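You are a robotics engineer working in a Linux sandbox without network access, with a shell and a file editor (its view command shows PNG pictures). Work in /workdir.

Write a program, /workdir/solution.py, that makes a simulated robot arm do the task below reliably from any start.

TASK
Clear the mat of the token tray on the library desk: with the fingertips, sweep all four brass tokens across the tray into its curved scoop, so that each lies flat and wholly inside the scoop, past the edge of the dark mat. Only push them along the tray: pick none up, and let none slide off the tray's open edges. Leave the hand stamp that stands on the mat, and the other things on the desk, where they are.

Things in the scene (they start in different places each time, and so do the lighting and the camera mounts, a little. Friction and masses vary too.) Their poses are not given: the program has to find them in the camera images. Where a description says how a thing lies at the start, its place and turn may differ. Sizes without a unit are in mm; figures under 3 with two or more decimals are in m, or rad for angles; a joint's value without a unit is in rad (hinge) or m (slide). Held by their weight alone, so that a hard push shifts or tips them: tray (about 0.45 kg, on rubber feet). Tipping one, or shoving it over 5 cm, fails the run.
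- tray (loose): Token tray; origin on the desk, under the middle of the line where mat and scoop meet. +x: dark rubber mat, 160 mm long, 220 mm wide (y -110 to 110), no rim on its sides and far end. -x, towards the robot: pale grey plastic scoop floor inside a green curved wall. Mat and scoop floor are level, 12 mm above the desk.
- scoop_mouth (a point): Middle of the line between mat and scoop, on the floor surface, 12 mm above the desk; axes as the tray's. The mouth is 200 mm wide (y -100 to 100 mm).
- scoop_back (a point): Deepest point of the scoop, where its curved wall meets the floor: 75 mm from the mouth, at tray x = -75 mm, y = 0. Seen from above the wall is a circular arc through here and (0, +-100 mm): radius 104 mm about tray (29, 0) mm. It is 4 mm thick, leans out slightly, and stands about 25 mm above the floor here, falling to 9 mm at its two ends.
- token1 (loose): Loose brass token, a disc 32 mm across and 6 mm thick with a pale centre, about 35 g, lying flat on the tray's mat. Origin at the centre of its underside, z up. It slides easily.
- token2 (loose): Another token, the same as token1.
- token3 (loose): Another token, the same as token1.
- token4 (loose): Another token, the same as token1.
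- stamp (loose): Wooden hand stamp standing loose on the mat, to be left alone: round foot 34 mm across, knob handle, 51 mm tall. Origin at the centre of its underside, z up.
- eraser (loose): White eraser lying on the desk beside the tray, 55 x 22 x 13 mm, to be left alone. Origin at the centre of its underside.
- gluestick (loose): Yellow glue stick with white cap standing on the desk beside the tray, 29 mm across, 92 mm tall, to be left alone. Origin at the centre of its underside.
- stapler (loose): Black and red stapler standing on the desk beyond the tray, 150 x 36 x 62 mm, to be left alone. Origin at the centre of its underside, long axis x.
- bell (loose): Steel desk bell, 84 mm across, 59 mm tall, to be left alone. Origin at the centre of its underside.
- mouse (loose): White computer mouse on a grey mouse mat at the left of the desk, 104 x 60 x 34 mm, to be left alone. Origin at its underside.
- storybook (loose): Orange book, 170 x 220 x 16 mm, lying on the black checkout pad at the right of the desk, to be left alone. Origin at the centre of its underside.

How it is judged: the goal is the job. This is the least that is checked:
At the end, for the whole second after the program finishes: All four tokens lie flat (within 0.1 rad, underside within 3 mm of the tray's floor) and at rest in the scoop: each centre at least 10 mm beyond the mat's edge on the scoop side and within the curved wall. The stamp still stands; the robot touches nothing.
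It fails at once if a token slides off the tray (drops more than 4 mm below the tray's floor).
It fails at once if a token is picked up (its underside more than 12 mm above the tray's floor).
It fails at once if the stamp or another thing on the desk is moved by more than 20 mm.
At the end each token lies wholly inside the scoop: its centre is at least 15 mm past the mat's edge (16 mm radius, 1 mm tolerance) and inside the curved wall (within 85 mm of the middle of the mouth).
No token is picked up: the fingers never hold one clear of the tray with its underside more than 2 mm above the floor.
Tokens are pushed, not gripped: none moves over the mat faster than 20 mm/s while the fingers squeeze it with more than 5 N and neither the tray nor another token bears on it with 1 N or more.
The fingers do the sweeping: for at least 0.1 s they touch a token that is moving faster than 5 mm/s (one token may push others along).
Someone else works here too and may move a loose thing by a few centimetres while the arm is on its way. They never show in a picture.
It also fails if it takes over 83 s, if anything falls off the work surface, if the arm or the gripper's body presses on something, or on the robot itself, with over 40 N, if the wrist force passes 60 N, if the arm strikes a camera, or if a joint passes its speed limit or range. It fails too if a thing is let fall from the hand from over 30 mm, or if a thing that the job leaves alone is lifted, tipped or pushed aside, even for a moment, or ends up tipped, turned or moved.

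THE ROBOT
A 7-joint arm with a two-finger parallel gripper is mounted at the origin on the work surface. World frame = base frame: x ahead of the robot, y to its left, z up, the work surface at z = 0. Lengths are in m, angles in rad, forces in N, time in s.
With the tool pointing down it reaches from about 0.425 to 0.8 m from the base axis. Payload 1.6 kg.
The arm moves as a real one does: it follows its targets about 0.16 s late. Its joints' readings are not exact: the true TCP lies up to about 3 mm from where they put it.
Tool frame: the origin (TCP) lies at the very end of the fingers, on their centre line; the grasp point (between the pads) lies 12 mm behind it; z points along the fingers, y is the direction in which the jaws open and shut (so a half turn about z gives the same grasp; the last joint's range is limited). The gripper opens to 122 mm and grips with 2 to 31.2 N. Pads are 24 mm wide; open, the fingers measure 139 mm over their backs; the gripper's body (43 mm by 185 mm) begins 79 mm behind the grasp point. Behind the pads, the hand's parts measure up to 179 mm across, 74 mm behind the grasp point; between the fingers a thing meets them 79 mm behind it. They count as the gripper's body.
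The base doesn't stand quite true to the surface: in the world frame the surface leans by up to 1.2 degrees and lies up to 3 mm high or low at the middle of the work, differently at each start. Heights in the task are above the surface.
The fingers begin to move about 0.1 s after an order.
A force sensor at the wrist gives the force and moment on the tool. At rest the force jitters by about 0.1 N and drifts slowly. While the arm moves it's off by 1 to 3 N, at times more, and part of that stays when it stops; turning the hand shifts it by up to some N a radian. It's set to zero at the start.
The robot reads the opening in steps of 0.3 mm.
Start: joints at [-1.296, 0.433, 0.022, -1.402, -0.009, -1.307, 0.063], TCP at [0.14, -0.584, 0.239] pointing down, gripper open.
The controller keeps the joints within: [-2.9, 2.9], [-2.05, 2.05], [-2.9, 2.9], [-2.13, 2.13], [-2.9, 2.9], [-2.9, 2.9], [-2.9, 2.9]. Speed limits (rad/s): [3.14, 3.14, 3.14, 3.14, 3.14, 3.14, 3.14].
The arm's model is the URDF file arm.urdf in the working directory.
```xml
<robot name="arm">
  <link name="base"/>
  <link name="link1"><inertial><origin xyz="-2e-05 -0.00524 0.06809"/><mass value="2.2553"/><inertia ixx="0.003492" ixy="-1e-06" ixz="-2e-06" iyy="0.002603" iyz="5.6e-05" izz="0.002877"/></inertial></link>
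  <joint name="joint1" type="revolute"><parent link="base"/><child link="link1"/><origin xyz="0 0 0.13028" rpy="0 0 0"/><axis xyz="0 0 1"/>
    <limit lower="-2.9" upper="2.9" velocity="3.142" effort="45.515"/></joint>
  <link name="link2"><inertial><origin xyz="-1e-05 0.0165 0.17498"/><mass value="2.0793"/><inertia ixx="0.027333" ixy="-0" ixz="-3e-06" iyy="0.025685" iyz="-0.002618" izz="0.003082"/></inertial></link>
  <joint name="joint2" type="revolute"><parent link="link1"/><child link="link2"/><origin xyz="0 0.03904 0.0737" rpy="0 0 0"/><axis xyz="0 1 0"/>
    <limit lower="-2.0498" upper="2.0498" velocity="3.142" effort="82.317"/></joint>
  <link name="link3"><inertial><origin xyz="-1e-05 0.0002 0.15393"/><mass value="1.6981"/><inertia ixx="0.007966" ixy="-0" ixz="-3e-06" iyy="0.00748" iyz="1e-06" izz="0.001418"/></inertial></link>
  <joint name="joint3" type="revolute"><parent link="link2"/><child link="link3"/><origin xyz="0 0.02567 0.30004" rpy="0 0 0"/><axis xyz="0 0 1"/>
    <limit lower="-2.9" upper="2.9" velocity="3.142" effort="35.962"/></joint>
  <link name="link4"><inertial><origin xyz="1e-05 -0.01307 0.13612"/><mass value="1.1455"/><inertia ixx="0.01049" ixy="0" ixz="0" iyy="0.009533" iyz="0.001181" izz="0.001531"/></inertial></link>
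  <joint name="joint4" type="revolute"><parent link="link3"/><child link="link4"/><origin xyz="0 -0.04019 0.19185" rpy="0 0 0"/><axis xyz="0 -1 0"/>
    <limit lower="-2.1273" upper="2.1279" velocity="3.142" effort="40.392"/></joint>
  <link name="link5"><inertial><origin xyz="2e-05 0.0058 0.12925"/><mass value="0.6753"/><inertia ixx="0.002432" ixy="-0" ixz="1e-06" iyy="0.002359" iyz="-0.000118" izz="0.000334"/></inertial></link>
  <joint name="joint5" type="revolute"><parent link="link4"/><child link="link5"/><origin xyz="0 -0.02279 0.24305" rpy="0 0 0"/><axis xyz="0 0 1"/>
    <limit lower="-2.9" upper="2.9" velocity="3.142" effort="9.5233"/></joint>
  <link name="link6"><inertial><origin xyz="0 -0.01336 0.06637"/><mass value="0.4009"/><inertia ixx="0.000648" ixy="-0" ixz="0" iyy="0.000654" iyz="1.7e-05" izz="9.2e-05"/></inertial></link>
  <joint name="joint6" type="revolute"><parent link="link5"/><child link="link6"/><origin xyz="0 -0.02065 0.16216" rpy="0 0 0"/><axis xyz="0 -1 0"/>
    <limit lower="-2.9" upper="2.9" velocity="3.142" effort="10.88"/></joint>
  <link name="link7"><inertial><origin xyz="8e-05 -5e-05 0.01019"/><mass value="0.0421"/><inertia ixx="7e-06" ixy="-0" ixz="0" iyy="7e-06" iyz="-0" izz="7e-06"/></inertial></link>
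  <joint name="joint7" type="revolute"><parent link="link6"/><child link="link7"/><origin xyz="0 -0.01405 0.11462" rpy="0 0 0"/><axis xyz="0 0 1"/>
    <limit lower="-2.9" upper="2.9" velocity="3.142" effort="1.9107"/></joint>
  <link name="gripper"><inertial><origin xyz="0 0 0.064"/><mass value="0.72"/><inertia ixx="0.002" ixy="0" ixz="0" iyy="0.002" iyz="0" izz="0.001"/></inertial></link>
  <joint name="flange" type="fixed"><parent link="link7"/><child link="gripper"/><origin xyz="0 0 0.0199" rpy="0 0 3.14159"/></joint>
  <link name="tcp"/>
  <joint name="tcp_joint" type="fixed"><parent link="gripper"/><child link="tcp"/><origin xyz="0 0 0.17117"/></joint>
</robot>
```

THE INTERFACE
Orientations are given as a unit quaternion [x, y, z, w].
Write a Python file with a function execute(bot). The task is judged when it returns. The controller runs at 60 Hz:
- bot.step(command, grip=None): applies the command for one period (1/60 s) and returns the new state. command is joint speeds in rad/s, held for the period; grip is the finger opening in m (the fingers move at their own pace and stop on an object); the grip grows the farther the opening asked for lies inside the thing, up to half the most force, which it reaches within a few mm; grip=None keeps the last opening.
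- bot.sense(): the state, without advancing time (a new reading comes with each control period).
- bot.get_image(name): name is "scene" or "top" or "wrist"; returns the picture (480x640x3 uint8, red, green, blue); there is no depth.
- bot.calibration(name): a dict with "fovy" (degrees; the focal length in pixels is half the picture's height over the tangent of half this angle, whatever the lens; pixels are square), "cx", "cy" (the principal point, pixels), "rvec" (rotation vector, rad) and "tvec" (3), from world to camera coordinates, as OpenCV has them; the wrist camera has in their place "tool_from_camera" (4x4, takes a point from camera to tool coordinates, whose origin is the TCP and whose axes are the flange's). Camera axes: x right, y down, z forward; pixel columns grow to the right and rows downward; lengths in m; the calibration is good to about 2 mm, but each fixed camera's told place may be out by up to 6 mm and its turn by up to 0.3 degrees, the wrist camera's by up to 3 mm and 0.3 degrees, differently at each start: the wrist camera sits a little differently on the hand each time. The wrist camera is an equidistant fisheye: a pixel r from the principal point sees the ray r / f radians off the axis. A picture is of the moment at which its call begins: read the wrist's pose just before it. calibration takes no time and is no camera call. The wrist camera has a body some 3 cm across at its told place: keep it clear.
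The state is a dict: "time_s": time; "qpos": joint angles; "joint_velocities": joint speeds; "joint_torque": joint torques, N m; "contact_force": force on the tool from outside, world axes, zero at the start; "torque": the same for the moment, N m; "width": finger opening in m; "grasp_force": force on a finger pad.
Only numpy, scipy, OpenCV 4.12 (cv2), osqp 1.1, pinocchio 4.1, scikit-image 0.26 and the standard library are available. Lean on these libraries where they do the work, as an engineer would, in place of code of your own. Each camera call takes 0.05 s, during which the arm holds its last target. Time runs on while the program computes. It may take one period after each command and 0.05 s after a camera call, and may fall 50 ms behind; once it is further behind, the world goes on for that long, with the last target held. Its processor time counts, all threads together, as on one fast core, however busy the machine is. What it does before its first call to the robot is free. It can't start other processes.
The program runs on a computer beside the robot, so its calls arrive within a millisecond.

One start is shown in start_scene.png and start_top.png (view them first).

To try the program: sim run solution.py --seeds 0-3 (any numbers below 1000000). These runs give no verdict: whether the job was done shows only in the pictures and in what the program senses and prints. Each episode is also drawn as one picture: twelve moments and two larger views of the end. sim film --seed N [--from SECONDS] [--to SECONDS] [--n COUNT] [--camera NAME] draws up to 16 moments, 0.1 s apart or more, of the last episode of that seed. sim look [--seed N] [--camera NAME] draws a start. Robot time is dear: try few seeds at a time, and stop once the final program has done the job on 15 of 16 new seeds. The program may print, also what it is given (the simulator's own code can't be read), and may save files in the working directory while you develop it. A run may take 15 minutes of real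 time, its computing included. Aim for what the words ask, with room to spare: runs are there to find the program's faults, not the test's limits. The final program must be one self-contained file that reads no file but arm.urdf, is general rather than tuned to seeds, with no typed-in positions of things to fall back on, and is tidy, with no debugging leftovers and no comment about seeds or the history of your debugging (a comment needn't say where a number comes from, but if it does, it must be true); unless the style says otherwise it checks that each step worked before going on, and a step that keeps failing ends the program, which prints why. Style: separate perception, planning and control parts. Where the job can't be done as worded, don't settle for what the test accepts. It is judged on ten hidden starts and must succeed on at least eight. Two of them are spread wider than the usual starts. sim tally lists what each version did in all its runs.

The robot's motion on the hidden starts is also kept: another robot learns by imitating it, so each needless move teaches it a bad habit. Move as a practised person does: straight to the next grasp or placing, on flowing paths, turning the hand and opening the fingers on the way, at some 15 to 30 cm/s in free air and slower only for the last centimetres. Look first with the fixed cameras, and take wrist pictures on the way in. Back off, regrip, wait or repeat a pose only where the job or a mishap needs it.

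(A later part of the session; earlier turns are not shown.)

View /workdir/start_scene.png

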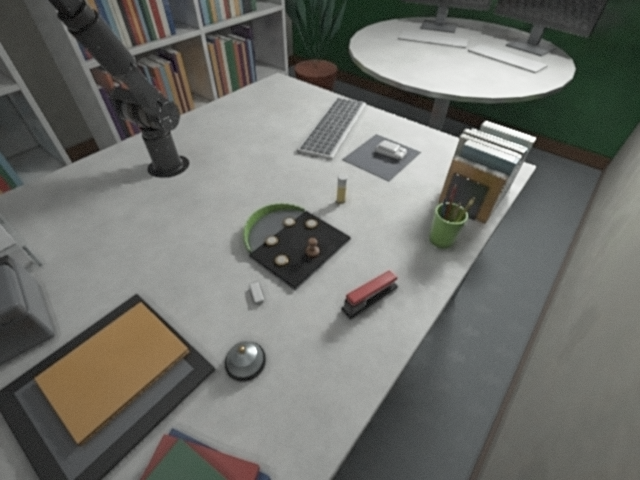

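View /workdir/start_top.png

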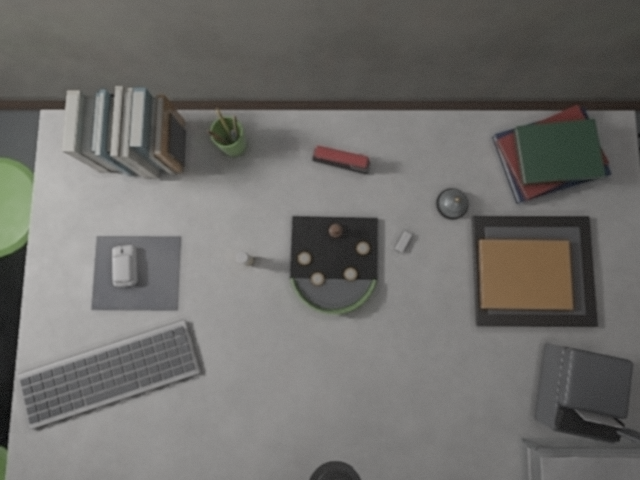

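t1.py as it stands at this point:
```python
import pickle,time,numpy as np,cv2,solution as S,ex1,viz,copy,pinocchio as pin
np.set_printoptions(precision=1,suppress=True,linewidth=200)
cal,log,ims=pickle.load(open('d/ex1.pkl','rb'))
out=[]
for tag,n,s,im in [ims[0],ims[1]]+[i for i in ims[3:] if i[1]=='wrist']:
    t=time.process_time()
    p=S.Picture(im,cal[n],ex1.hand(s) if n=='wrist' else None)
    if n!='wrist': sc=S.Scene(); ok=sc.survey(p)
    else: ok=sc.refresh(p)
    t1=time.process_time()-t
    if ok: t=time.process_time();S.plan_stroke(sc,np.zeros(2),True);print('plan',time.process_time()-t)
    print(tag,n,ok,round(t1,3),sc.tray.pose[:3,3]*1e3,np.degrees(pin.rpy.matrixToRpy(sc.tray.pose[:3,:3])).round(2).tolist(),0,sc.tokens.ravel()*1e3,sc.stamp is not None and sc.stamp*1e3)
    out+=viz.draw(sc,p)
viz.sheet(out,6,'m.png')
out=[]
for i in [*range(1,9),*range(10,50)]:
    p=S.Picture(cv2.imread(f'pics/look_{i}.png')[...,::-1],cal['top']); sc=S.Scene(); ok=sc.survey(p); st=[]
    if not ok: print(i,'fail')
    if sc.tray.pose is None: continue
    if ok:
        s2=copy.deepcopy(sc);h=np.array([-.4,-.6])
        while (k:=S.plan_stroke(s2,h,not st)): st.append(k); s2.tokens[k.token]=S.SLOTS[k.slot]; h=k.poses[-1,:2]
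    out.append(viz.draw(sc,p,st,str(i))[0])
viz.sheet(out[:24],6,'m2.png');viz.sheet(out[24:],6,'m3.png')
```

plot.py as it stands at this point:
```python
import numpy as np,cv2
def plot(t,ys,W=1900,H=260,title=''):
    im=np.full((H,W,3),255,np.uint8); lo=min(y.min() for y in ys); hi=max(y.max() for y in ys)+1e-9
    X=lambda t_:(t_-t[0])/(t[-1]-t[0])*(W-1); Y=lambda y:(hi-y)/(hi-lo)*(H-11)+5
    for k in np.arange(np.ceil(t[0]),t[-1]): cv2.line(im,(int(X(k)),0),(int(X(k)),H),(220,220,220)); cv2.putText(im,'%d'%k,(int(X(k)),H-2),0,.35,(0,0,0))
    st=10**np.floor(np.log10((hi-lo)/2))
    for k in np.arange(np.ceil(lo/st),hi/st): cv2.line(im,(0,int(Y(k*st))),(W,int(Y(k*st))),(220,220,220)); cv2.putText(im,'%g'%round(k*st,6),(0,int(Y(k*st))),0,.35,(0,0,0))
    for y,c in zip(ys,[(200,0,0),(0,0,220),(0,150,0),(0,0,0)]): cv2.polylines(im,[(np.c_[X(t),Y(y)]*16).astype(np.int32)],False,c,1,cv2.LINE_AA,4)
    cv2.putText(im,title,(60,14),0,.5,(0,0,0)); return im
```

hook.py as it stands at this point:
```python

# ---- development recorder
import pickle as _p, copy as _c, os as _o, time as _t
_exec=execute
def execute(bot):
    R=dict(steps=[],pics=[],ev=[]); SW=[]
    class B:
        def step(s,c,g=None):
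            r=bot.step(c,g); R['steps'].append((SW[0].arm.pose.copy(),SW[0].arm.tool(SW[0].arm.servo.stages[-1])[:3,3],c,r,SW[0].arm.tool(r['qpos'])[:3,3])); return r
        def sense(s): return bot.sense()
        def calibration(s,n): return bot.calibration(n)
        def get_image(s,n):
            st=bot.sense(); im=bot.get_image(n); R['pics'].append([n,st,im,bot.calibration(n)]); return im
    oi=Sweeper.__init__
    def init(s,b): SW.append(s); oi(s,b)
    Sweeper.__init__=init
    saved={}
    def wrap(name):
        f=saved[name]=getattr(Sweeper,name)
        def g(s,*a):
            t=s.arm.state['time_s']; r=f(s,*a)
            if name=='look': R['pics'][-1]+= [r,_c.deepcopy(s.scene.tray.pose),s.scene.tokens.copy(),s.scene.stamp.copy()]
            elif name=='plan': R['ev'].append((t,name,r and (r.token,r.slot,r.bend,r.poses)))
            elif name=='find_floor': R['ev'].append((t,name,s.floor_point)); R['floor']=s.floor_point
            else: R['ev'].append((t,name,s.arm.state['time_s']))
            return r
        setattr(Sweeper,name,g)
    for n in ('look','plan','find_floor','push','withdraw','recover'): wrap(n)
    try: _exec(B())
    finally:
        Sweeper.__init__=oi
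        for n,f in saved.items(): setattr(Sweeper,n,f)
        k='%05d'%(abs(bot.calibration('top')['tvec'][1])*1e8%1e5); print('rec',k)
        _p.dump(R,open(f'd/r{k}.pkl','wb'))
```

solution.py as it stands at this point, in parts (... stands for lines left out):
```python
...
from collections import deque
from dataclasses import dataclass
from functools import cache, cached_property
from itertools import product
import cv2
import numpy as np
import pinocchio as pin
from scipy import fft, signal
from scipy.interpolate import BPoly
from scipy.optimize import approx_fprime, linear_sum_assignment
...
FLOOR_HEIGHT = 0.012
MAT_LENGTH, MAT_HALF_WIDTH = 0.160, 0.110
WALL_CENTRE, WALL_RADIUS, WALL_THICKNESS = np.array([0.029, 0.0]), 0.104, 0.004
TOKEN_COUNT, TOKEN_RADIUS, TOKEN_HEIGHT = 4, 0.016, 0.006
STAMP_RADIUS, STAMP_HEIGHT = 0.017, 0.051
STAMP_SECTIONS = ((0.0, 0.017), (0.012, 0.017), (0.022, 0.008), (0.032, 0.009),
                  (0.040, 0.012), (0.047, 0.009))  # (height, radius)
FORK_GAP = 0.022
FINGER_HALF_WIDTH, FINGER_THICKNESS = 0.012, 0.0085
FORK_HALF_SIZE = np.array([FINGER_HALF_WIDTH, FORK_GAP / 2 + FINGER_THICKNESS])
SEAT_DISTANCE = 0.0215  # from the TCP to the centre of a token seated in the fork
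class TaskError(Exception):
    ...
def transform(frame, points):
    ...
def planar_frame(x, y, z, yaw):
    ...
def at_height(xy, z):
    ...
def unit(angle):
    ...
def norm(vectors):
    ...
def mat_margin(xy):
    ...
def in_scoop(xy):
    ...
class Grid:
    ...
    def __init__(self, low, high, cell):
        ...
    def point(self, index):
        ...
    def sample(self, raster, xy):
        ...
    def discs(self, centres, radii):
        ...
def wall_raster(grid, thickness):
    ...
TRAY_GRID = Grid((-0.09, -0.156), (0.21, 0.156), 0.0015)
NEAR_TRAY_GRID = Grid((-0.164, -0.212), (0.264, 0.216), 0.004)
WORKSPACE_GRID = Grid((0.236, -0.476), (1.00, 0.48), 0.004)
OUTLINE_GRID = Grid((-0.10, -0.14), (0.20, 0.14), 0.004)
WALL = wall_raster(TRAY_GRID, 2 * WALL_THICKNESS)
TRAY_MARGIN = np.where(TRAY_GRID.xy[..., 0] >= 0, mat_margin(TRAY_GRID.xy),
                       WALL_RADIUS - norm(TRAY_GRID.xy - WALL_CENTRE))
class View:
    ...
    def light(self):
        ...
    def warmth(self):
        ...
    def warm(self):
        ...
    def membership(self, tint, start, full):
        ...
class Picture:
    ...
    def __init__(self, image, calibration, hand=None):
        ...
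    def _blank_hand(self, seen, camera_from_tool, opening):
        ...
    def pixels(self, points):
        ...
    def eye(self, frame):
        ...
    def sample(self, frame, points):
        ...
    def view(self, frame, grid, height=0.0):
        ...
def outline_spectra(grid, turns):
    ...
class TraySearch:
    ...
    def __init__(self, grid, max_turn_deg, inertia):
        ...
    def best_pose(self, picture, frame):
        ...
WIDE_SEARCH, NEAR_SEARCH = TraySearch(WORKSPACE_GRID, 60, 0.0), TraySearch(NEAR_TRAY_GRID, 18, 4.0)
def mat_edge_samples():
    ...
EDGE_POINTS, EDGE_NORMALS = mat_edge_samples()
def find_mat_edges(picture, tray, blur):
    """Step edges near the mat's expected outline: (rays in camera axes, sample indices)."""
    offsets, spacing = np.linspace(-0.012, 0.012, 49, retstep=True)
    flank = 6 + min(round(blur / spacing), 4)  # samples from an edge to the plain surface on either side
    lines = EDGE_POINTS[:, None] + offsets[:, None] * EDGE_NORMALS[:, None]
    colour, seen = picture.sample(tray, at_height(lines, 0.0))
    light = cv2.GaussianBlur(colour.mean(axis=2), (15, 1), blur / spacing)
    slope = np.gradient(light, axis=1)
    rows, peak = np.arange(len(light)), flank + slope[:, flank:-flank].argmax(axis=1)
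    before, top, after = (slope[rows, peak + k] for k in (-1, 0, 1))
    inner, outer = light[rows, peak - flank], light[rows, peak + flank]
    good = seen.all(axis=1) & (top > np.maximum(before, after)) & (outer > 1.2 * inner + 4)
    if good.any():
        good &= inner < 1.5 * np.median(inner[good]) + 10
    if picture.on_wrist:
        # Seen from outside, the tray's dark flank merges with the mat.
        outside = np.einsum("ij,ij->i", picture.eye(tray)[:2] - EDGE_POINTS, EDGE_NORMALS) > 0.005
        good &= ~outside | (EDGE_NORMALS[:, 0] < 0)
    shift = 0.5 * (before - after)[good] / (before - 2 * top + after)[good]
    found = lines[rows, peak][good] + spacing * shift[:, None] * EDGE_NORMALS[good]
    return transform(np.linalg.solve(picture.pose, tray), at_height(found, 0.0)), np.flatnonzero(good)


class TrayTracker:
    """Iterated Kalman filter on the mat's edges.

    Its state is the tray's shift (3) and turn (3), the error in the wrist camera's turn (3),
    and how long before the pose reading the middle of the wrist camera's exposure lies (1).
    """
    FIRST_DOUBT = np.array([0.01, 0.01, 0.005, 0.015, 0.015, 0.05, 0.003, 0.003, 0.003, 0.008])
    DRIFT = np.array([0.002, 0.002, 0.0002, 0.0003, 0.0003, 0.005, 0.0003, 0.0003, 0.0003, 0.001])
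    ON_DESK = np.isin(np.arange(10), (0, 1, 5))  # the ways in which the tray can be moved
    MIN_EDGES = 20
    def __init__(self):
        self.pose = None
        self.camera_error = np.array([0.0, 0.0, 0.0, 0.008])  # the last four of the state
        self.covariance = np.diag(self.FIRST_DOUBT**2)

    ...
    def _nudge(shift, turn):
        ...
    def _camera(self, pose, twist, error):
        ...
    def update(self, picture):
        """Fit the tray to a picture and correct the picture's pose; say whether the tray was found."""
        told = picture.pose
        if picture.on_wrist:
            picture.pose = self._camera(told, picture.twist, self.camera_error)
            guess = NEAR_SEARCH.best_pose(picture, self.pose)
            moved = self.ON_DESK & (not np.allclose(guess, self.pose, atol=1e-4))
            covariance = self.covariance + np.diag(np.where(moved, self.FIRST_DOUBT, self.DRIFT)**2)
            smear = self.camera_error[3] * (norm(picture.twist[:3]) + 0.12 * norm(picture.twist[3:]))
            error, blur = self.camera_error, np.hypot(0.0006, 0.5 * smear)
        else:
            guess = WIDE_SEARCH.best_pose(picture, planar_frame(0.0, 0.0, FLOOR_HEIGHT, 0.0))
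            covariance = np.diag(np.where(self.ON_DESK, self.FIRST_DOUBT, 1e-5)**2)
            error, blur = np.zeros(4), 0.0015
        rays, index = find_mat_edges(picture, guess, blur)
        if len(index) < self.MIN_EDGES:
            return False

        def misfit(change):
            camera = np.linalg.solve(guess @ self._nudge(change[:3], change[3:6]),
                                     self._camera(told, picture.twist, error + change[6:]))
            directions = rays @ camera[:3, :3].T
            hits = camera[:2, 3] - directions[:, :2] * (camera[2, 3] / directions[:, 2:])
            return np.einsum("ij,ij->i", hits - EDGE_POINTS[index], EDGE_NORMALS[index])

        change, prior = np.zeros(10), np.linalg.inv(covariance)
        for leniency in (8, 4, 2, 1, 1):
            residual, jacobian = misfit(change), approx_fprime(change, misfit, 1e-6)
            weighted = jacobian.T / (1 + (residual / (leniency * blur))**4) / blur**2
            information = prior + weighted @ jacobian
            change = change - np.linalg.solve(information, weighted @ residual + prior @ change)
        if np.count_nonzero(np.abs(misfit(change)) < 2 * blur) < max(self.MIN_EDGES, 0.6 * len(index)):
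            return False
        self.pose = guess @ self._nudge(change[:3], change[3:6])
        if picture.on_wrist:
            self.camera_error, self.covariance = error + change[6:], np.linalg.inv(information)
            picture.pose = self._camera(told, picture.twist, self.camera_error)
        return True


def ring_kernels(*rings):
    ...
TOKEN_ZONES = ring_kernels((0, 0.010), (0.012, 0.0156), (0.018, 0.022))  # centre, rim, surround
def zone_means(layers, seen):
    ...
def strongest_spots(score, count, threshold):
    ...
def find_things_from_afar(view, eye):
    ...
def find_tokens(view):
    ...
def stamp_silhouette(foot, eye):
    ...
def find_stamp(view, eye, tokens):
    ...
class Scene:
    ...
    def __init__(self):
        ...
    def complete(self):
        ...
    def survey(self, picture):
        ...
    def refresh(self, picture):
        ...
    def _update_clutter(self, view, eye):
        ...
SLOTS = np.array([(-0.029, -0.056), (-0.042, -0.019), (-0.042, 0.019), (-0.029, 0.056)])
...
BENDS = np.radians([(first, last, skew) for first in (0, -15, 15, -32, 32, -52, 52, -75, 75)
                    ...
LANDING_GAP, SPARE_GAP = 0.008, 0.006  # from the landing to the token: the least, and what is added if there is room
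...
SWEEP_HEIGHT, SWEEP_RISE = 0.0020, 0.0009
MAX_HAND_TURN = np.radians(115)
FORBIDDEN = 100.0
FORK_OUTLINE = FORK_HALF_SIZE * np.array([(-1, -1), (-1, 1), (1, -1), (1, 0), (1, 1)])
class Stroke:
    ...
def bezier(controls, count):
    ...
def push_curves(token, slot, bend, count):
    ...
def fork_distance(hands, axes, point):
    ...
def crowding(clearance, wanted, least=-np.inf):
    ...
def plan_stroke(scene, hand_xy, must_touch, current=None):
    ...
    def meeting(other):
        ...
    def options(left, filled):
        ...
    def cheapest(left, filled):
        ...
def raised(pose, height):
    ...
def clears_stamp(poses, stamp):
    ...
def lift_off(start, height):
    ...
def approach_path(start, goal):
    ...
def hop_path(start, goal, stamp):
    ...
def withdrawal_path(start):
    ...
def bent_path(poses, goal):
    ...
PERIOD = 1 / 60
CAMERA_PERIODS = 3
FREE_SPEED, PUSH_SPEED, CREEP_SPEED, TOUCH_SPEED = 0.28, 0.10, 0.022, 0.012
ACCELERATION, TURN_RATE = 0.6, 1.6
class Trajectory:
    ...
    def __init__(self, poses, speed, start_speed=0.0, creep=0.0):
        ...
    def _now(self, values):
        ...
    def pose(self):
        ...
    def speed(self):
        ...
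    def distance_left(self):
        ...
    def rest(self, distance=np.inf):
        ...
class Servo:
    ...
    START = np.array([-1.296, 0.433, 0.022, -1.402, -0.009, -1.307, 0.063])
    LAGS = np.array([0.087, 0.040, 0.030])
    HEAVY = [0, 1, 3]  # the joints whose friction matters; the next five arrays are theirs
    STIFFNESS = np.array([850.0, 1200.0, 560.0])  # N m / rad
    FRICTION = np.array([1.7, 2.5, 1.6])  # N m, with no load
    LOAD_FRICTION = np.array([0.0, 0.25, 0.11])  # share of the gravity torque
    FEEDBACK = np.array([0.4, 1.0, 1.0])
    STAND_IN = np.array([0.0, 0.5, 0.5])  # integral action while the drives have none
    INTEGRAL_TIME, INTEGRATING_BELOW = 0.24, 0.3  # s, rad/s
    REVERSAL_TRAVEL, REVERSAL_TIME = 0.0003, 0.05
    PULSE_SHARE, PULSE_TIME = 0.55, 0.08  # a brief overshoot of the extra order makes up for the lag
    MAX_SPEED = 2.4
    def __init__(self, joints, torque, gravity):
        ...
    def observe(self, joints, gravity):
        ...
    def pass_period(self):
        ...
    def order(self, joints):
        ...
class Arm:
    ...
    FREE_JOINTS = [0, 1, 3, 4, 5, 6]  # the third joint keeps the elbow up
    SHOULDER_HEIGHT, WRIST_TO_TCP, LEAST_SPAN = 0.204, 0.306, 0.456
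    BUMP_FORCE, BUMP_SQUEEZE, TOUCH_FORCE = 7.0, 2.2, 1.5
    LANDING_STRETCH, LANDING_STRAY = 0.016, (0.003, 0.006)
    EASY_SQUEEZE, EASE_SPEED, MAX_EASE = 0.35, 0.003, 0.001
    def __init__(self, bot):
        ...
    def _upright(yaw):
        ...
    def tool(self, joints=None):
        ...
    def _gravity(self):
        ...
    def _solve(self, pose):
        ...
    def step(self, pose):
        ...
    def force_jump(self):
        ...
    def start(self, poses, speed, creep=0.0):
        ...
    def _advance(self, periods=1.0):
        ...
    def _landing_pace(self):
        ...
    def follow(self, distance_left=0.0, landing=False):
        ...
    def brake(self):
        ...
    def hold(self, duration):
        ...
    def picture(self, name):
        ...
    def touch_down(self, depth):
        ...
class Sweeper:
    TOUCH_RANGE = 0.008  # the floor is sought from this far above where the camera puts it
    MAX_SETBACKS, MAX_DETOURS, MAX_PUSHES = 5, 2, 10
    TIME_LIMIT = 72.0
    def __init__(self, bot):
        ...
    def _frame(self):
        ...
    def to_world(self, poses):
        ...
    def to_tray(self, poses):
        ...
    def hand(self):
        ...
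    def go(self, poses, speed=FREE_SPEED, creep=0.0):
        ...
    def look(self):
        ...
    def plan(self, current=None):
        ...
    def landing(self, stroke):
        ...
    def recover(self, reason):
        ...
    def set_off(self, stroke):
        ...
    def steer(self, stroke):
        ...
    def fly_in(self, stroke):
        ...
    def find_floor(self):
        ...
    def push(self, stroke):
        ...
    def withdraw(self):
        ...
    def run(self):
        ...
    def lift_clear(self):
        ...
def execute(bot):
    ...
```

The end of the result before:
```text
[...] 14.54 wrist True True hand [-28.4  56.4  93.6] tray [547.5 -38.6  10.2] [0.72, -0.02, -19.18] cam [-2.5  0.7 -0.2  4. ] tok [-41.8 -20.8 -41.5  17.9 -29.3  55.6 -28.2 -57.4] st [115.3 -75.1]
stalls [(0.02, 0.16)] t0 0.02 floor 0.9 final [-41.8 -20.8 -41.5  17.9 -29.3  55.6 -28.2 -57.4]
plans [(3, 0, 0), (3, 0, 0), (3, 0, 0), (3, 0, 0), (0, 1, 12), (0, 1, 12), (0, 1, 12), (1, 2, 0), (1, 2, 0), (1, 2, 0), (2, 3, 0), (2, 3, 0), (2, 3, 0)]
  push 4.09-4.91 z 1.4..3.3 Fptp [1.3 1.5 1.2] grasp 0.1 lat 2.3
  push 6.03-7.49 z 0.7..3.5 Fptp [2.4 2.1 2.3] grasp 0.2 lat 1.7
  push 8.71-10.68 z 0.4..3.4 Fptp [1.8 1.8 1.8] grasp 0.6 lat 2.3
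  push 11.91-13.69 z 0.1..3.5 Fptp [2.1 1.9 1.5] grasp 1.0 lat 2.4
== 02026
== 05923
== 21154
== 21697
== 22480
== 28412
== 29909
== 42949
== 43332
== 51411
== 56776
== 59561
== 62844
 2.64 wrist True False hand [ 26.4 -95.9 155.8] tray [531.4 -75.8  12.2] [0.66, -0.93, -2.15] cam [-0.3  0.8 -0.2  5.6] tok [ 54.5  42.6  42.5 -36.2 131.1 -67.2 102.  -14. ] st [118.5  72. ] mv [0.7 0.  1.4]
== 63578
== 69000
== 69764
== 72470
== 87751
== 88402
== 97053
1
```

```bash
cd /workdir; python3 t1.py | grep fail; cat > t4.py <<'E'
import pickle,sys,numpy as np,cv2,solution as S,ex1
from plot import plot
o=[]
for k,idx,T in (('21697',(1,2,3,5,9),-1),('63578',(1,3,4),-1)):
  R=pickle.load(open(f'd/r{k}.pkl','rb'));T=R['pics'][T][5]
  for i in idx:
    n,s,im,cal=R['pics'][i][:4];p=S.Picture(im,cal,ex1.hand(s));T=R['pics'][i][5]
    off=np.linspace(-.012,.012,97);order=np.lexsort((S.EDGE_NORMALS[:,0],S.EDGE_NORMALS[:,1]))
    L=(S.EDGE_POINTS[:,None]+off[:,None]*S.EDGE_NORMALS[:,None])[order]
    c,seen=p.sample(T,S.at_height(L,0.));c=(255*(c[...,::-1]/255)**.7).astype(np.uint8);c[~seen]=(90,0,0)
    c=cv2.resize(c,None,fx=2.4,fy=8,interpolation=cv2.INTER_NEAREST)
    r,ix=S.find_mat_edges(p,T,.0008);P=S.transform(np.linalg.solve(T,p.pose),r)[:,:2]
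    for q,j in zip(P,ix): cv2.circle(c,(int(((q-S.EDGE_POINTS[j])@S.EDGE_NORMALS[j]+.012)*4000*2.4+1),int(np.flatnonzero(order==j)[0]*8+4)),2,(0,0,255),-1)
    cv2.putText(c,str((p.eye(T)*1e3).round()),(0,12),0,.45,(0,255,255));o.append(c)
cv2.imwrite('m.png',np.hstack(o))
E
python3 t4.py
```

View /workdir/m.png

```text
43 fail
```

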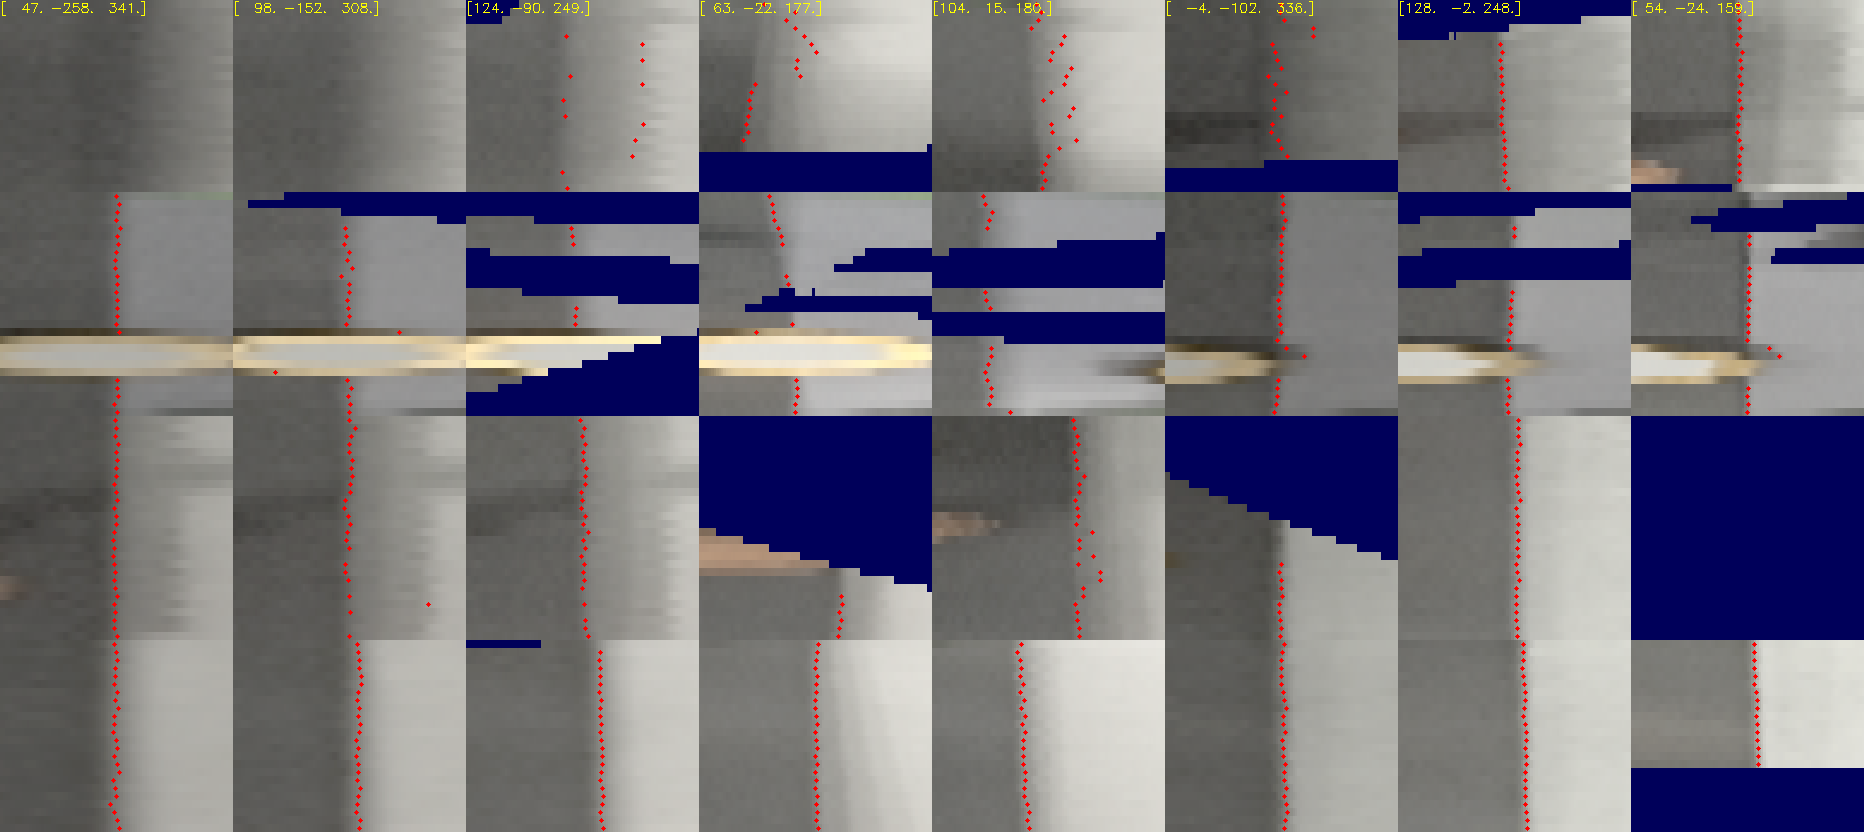

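```bash
cd /workdir; cat > e1.py <<'E'
exec(open('ed.py').read())
rep('''    rows, peak = np.arange(len(light)), flank + slope[:, flank:-flank].argmax(axis=1)
''','''    # The tray's shadow makes a second edge farther out, so take the innermost strong one.
    crests = (slope >= np.roll(slope, 1, axis=1)) & (slope > np.roll(slope, -1, axis=1))
    strength = (crests * slope / (light + 10))[:, flank:-flank]
    rows, peak = np.arange(len(light)), flank + (strength >= 0.45 * strength.max(axis=1, keepdims=True)).argmax(axis=1)
''')
rep("(outer > 1.2 * inner + 4)","(outer > 1.15 * inner + 3)")
rep('''the error in the wrist camera's turn (3),
    and how long before the pose reading the middle of the wrist camera's exposure lies (1).''','''the error in the wrist camera's turn (3),
    the age of the middle row of a wrist picture (1) and how that age changes down the rows (1).''')
rep("0.003, 0.003, 0.003, 0.008])","0.003, 0.003, 0.003, 0.006, 0.015])")
rep("0.0003, 0.0003, 0.0003, 0.001])","0.0003, 0.0003, 0.0003, 0.0007, 0.0007])")
rep("np.arange(10)","np.arange(11)")
rep("np.array([0.0, 0.0, 0.0, 0.008])  # the last four","np.array([0.0, 0.0, 0.0, 0.005, 0.0])  # the last five")
rep("np.zeros(4), 0.0015","np.zeros(5), 0.0015")
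rep("np.zeros(10), np","np.zeros(11), np")
rep('''        def misfit(change):
''','''        sweep = (rays[:, 1:2] / norm(rays)[:, None]) * (np.cross(picture.twist[3:], rays) + picture.twist[:3])

        def misfit(change):
''')
rep("directions = rays @ camera","directions = (rays + (error[4] + change[10]) * sweep) @ camera")
rep("smear = self.camera_error[3] *","smear = max(self.camera_error[3], 0.004) *")
open('solution.py','w').write(s)
E
python3 e1.py; python3 t1.py | grep fail; python3 rp.py 21697 63578 59561 29909 -v | grep -E "==|wrist|top|push"| cut -c1-135;  python3 rp.py $(ls d/r?????.pkl | cut -c4-8) | grep -E "==|False"
```

```text
== 21697
 0.02 top True True hand [-196.8 -603.6  226. ] tray [541.4 -91.2  12. ] [-0.0, 0.0, -21.03] cam [0. 0. 0. 5. 0.] tok [ 35.  -57.9 122.
 2.11 wrist True True hand [ -13.7 -231.3  188.2] tray [547.9 -82.6  13. ] [-0.22, 0.35, -21.39] cam [ 0.2 -0.2 -0.   5.  -1.1] tok [ 3
 2.52 wrist True True hand [  34.7 -130.9  155.2] tray [546.9 -81.3  12.8] [-0.37, 0.37, -21.33] cam [ 0.2  0.3 -0.3  5.5 -3.4] tok [ 3
 2.84 wrist True True hand [ 59.3 -71.9  95.8] tray [545.3 -82.1  12.7] [-0.38, 0.44, -21.4] cam [ 0.3  0.8 -0.2  9.7  2.5] tok [ 34.9 
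 5.47 wrist True True hand [-19.9 -26.9   6.4] tray [544.3 -81.3  13.1] [-0.27, 0.33, -21.56] cam [-0.4  0.1 -0.4 11.6  2.5] tok [-44.1
 5.79 wrist True True hand [ -4.3 -16.7  25.8] tray [544.3 -82.4  13. ] [-0.21, 0.38, -21.73] cam [-0.7  0.5 -0.3 11.1  3.7] tok [-44.5
 7.49 wrist True True hand [-22.1  30.1   7.3] tray [543.3 -82.3  13. ] [-0.19, 0.36, -21.47] cam [-0.7  0.1 -0.3 11.1  3.9] tok [-44.5
 7.83 wrist True True hand [11.7 40.5 26.7] tray [543.8 -81.7  13. ] [-0.18, 0.36, -21.61] cam [-0.6  0.2 -0.4 11.4  3.6] tok [-44.5 -1
10.07 wrist True True hand [-2.3 58.3  7.6] tray [543.  -81.3  12.9] [-0.18, 0.34, -21.46] cam [-0.5  0.2 -0.4 11.3  3.7] tok [-43.7 -1
10.51 wrist True True hand [37.4  2.5 28.5] tray [543.6 -81.6  12.5] [-0.17, 0.32, -21.52] cam [-0.2  0.2 -0.5 11.5 -1.4] tok [-42.1 -1
14.46 wrist True True hand [-10.1  46.2 144.1] tray [543.5 -81.   12.9] [-0.17, 0.34, -21.4] cam [-1.  -0.  -0.5 11.9 -1.5] tok [-44.  
15.14 wrist True True hand [-32.5  50.1 107.7] tray [543.2 -81.   13.1] [-0.2, 0.38, -21.41] cam [-1.7 -0.  -0.5 10.9 -1.8] tok [-44.1 
  push 3.96-5.24 z 1.4..3.0 Fptp [1.5 1.3 1.6] grasp 0.1 lat 2.4
  push 6.36-7.26 z 1.1..3.6 Fptp [1.7 1.2 1.2] grasp 0.2 lat 3.6
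  push 8.38-9.82 z -0.2..3.1 Fptp [2.3 1.9 1.9] grasp 0.3 lat 4.7
  push 11.16-13.09 z 4.2..5.8 Fptp [5.5 2.2 4.2] grasp 5.4 lat 9.7
== 63578
 0.02 top True True hand [-583.  -448.5  223.1] tray [576.  16.  12.] [0.0, 0.0, 16.54] cam [0. 0. 0. 5. 0.] tok [ 76.5  62.7 128.5  23
 2.62 wrist True True hand [ -69.7 -109.4  183.3] tray [579.2   3.4  11.6] [0.2, -0.31, 16.12] cam [-0.3  0.2  0.   5.1 -3.8] tok [ 76.
 3.05 wrist True True hand [ 15.3 -59.6 155. ] tray [578.3   3.9  11.2] [0.25, -0.37, 15.98] cam [-0.7  0.6 -0.2  6.1 -2.7] tok [ 76.4 
 3.37 wrist True True hand [ 66.4 -33.8  95.7] tray [578.9   5.9  11. ] [0.2, -0.39, 16.11] cam [-0.9  0.6 -0.2  4.1 -2.8] tok [ 76.1  
 6.05 wrist True True hand [ -8.1 -54.9   7.9] tray [579.2   4.6   9.4] [0.32, -0.61, 15.99] cam [-0.8  2.   0.2 -1.1 -1.7] tok [ 76.4 
 6.42 wrist True True hand [  7.1 -16.5  28.4] tray [579.5   5.6   9.6] [0.19, -0.67, 16.1] cam [-0.1  1.1  0.  -0.3 -0.5] tok [ 76.1  
 8.53 wrist True True hand [-28.6  -6.5   7.2] tray [580.    5.7   9.7] [0.13, -0.68, 16.03] cam [ 0.3  1.  -0.1 -0.1 -0.9] tok [ 76.2 
 8.97 wrist True True hand [32.6  7.3 28.5] tray [579.3   6.2   9.6] [0.11, -0.68, 16.03] cam [ 0.1  0.9 -0.1 -0.1 -1.1] tok [ 76.1  62
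11.95 wrist True True hand [-17.4  19.1   6.8] tray [577.9   5.4   9.6] [0.09, -0.68, 16.03] cam [-0.2  1.  -0.  -0.1 -1. ] tok [ 76.2 
12.28 wrist True True hand [15.8 25.7 26.9] tray [577.8   5.7   9.6] [0.06, -0.68, 16.07] cam [-0.4  1.1 -0.1 -0.  -0.9] tok [ 76.3  62
15.15 wrist True True hand [-31.1  56.   92.8] tray [577.9   5.6   9.7] [0.07, -0.64, 16.03] cam [-0.6  0.7 -0.2  0.2 -0.9] tok [-29.2 
  push 4.62-5.82 z 0.9..3.8 Fptp [1.5 1.4 1.1] grasp 0.1 lat 2.1
  push 6.98-8.30 z 1.5..3.4 Fptp [1.6 1.9 1.8] grasp 0.4 lat 3.2
  push 9.60-11.72 z 1.0..3.3 Fptp [2.9 1.5 2.1] grasp 0.5 lat 7.2
  push 12.83-14.30 z 1.4..3.4 Fptp [2.2 1.6 2.5] grasp 0.6 lat 4.5
== 59561
 0.02 top True True hand [-211.6 -647.1  226. ] tray [554.9 -38.6  12. ] [0.0, 0.0, -18.86] cam [0. 0. 0. 5. 0.] tok [ 53.5   9.5 113. 
 2.21 wrist True True hand [ -22.1 -215.   192.7] tray [551.2 -39.3  10.2] [0.31, -0.21, -19.29] cam [-0.2  0.2  0.   5.2  2. ] tok [ 5
 2.56 wrist True True hand [  13.6 -126.7  167.5] tray [550.4 -38.9  10.5] [0.44, -0.1, -19.18] cam [-0.1 -0.1 -0.   4.5  2.9] tok [ 53
 2.88 wrist True True hand [ 37.3 -64.9 114.3] tray [549.7 -38.6  10.5] [0.6, -0.11, -19.15] cam [-0.2 -0.1 -0.1  3.2  1. ] tok [ 53.4 
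 5.14 wrist True True hand [ -2.5 -55.7   7.2] tray [548.9 -38.8  10.5] [0.58, -0.16, -19.26] cam [-0.2 -0.2 -0.2  3.2  1.1] tok [ 53.4
 5.47 wrist True True hand [ 20.9 -37.7  26.6] tray [548.8 -39.   10.3] [0.65, -0.14, -19.23] cam [-0.6  0.5  0.   3.5 -0.8] tok [ 53.5
 7.72 wrist True True hand [-16.8 -12.1   7.8] tray [548.5 -39.3  10.3] [0.64, -0.14, -19.2] cam [-0.8  0.2 -0.1  3.6 -1.2] tok [-41.3 
 8.11 wrist True True hand [31.4 -8.1 28.1] tray [548.5 -38.6  10.3] [0.65, -0.12, -19.23] cam [-1.3  0.3 -0.2  3.8 -2.4] tok [-40.6 -2
10.91 wrist True True hand [-16.   16.1   7.6] tray [547.9 -38.3  10.2] [0.67, -0.12, -19.18] cam [-1.1  0.3 -0.2  3.8 -2.4] tok [-41.5
11.29 wrist True True hand [30.6 32.  28.3] tray [547.7 -38.   10.2] [0.74, -0.08, -19.15] cam [-1.7  0.7 -0.1  3.9 -2.5] tok [-41.5 -2
14.54 wrist True True hand [-28.5  56.3  93.7] tray [547.7 -38.5  10.2] [0.73, -0.07, -19.19] cam [-1.7  0.4 -0.3  4.1 -2.4] tok [-41.7
  push 4.09-4.91 z 1.4..3.3 Fptp [1.3 1.5 1.2] grasp 0.1 lat 2.3
  push 6.03-7.49 z 0.7..3.5 Fptp [2.4 2.1 2.3] grasp 0.2 lat 1.7
  push 8.71-10.68 z 0.2..3.4 Fptp [1.8 1.8 1.8] grasp 0.6 lat 2.3
  push 11.91-13.69 z 0.0..3.5 Fptp [2.1 1.9 1.5] grasp 1.0 lat 2.4
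== 29909
 0.02 top True True hand [-357.9 -622.6  217.2] tray [558.8   1.9  12. ] [-0.0, 0.0, -5.82] cam [0. 0. 0. 5. 0.] tok [ 55.2 -13.6 125.9
 2.47 wrist True True hand [ -79.2 -201.3  178.4] tray [569.8   4.2  14.9] [-0.29, 0.26, -6.41] cam [ 0.2 -0.1 -0.   4.7 -0.3] tok [ 54
 2.87 wrist True True hand [ -17.  -112.2  151.8] tray [568.3   5.2  14.9] [-0.27, 0.29, -6.31] cam [ 0.1  0.3 -0.4  4.1 -1.7] tok [ 54
 3.18 wrist True True hand [ 20.7 -59.2  96.8] tray [567.8   5.8  14.9] [-0.12, 0.35, -6.3] cam [ 0.1  0.5 -0.5  3.  -1.9] tok [ 54.2 -
 5.64 wrist True True hand [-20.5 -25.    7. ] tray [567.    5.2  14.1] [-0.25, 0.33, -6.32] cam [ 0.6  1.7 -0.2  0.2 -0.3] tok [ 54.3 
 6.09 wrist True True hand [ 13.8 -16.9  28.7] tray [566.5   5.5  14. ] [-0.25, 0.35, -6.3] cam [ 0.6  2.  -0.1  0.2 -0.5] tok [ 54.1 -
 8.31 wrist True True hand [ -7.5 -46.6   6.6] tray [566.    4.7  14.2] [-0.23, 0.44, -6.35] cam [-0.1  2.5  0.   0.3 -0.2] tok [-30.  
 8.69 wrist True True hand [ 38.7 -29.3  27.3] tray [566.    5.3  14.1] [-0.22, 0.46, -6.32] cam [-0.5  2.7 -0.   0.2 -0.8] tok [-29.3 
11.59 wrist True True hand [-19.   25.3   6.9] tray [565.6   5.   14.1] [-0.2, 0.48, -6.33] cam [-0.7  3.2  0.   0.2 -0.6] tok [-30.2 -
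11.99 wrist True True hand [34.3 35.8 27.9] tray [565.5   5.4  14. ] [-0.19, 0.54, -6.32] cam [-1.5  3.5  0.   0.2 -0.6] tok [-30.2 -57
15.41 wrist True True hand [-29.8  56.1  92.8] tray [565.8   5.7  14.1] [-0.2, 0.57, -6.27] cam [-2.   3.5  0.1  0.3 -0.6] tok [-30.6 -
  push 4.51-5.41 z 1.6..3.4 Fptp [1.3 1.4 1.5] grasp 0.0 lat 2.3
  push 6.76-8.07 z 0.9..3.2 Fptp [2.2 2.3 2. ] grasp 0.2 lat 4.3
  push 9.28-11.36 z 0.7..3.4 Fptp [2.1 1.4 2.1] grasp 0.2 lat 2.9
  push 12.61-14.56 z 0.6..3.2 Fptp [1.4 1.5 1.7] grasp 0.3 lat 2.2
== 02026
== 05923
== 21154
== 21697
== 22480
== 28412
== 29909
== 42949
== 43332
== 51411
== 56776
== 59561
== 62844
== 63578
== 69000
== 69764
== 72470
== 87751
== 88402
== 97053
```

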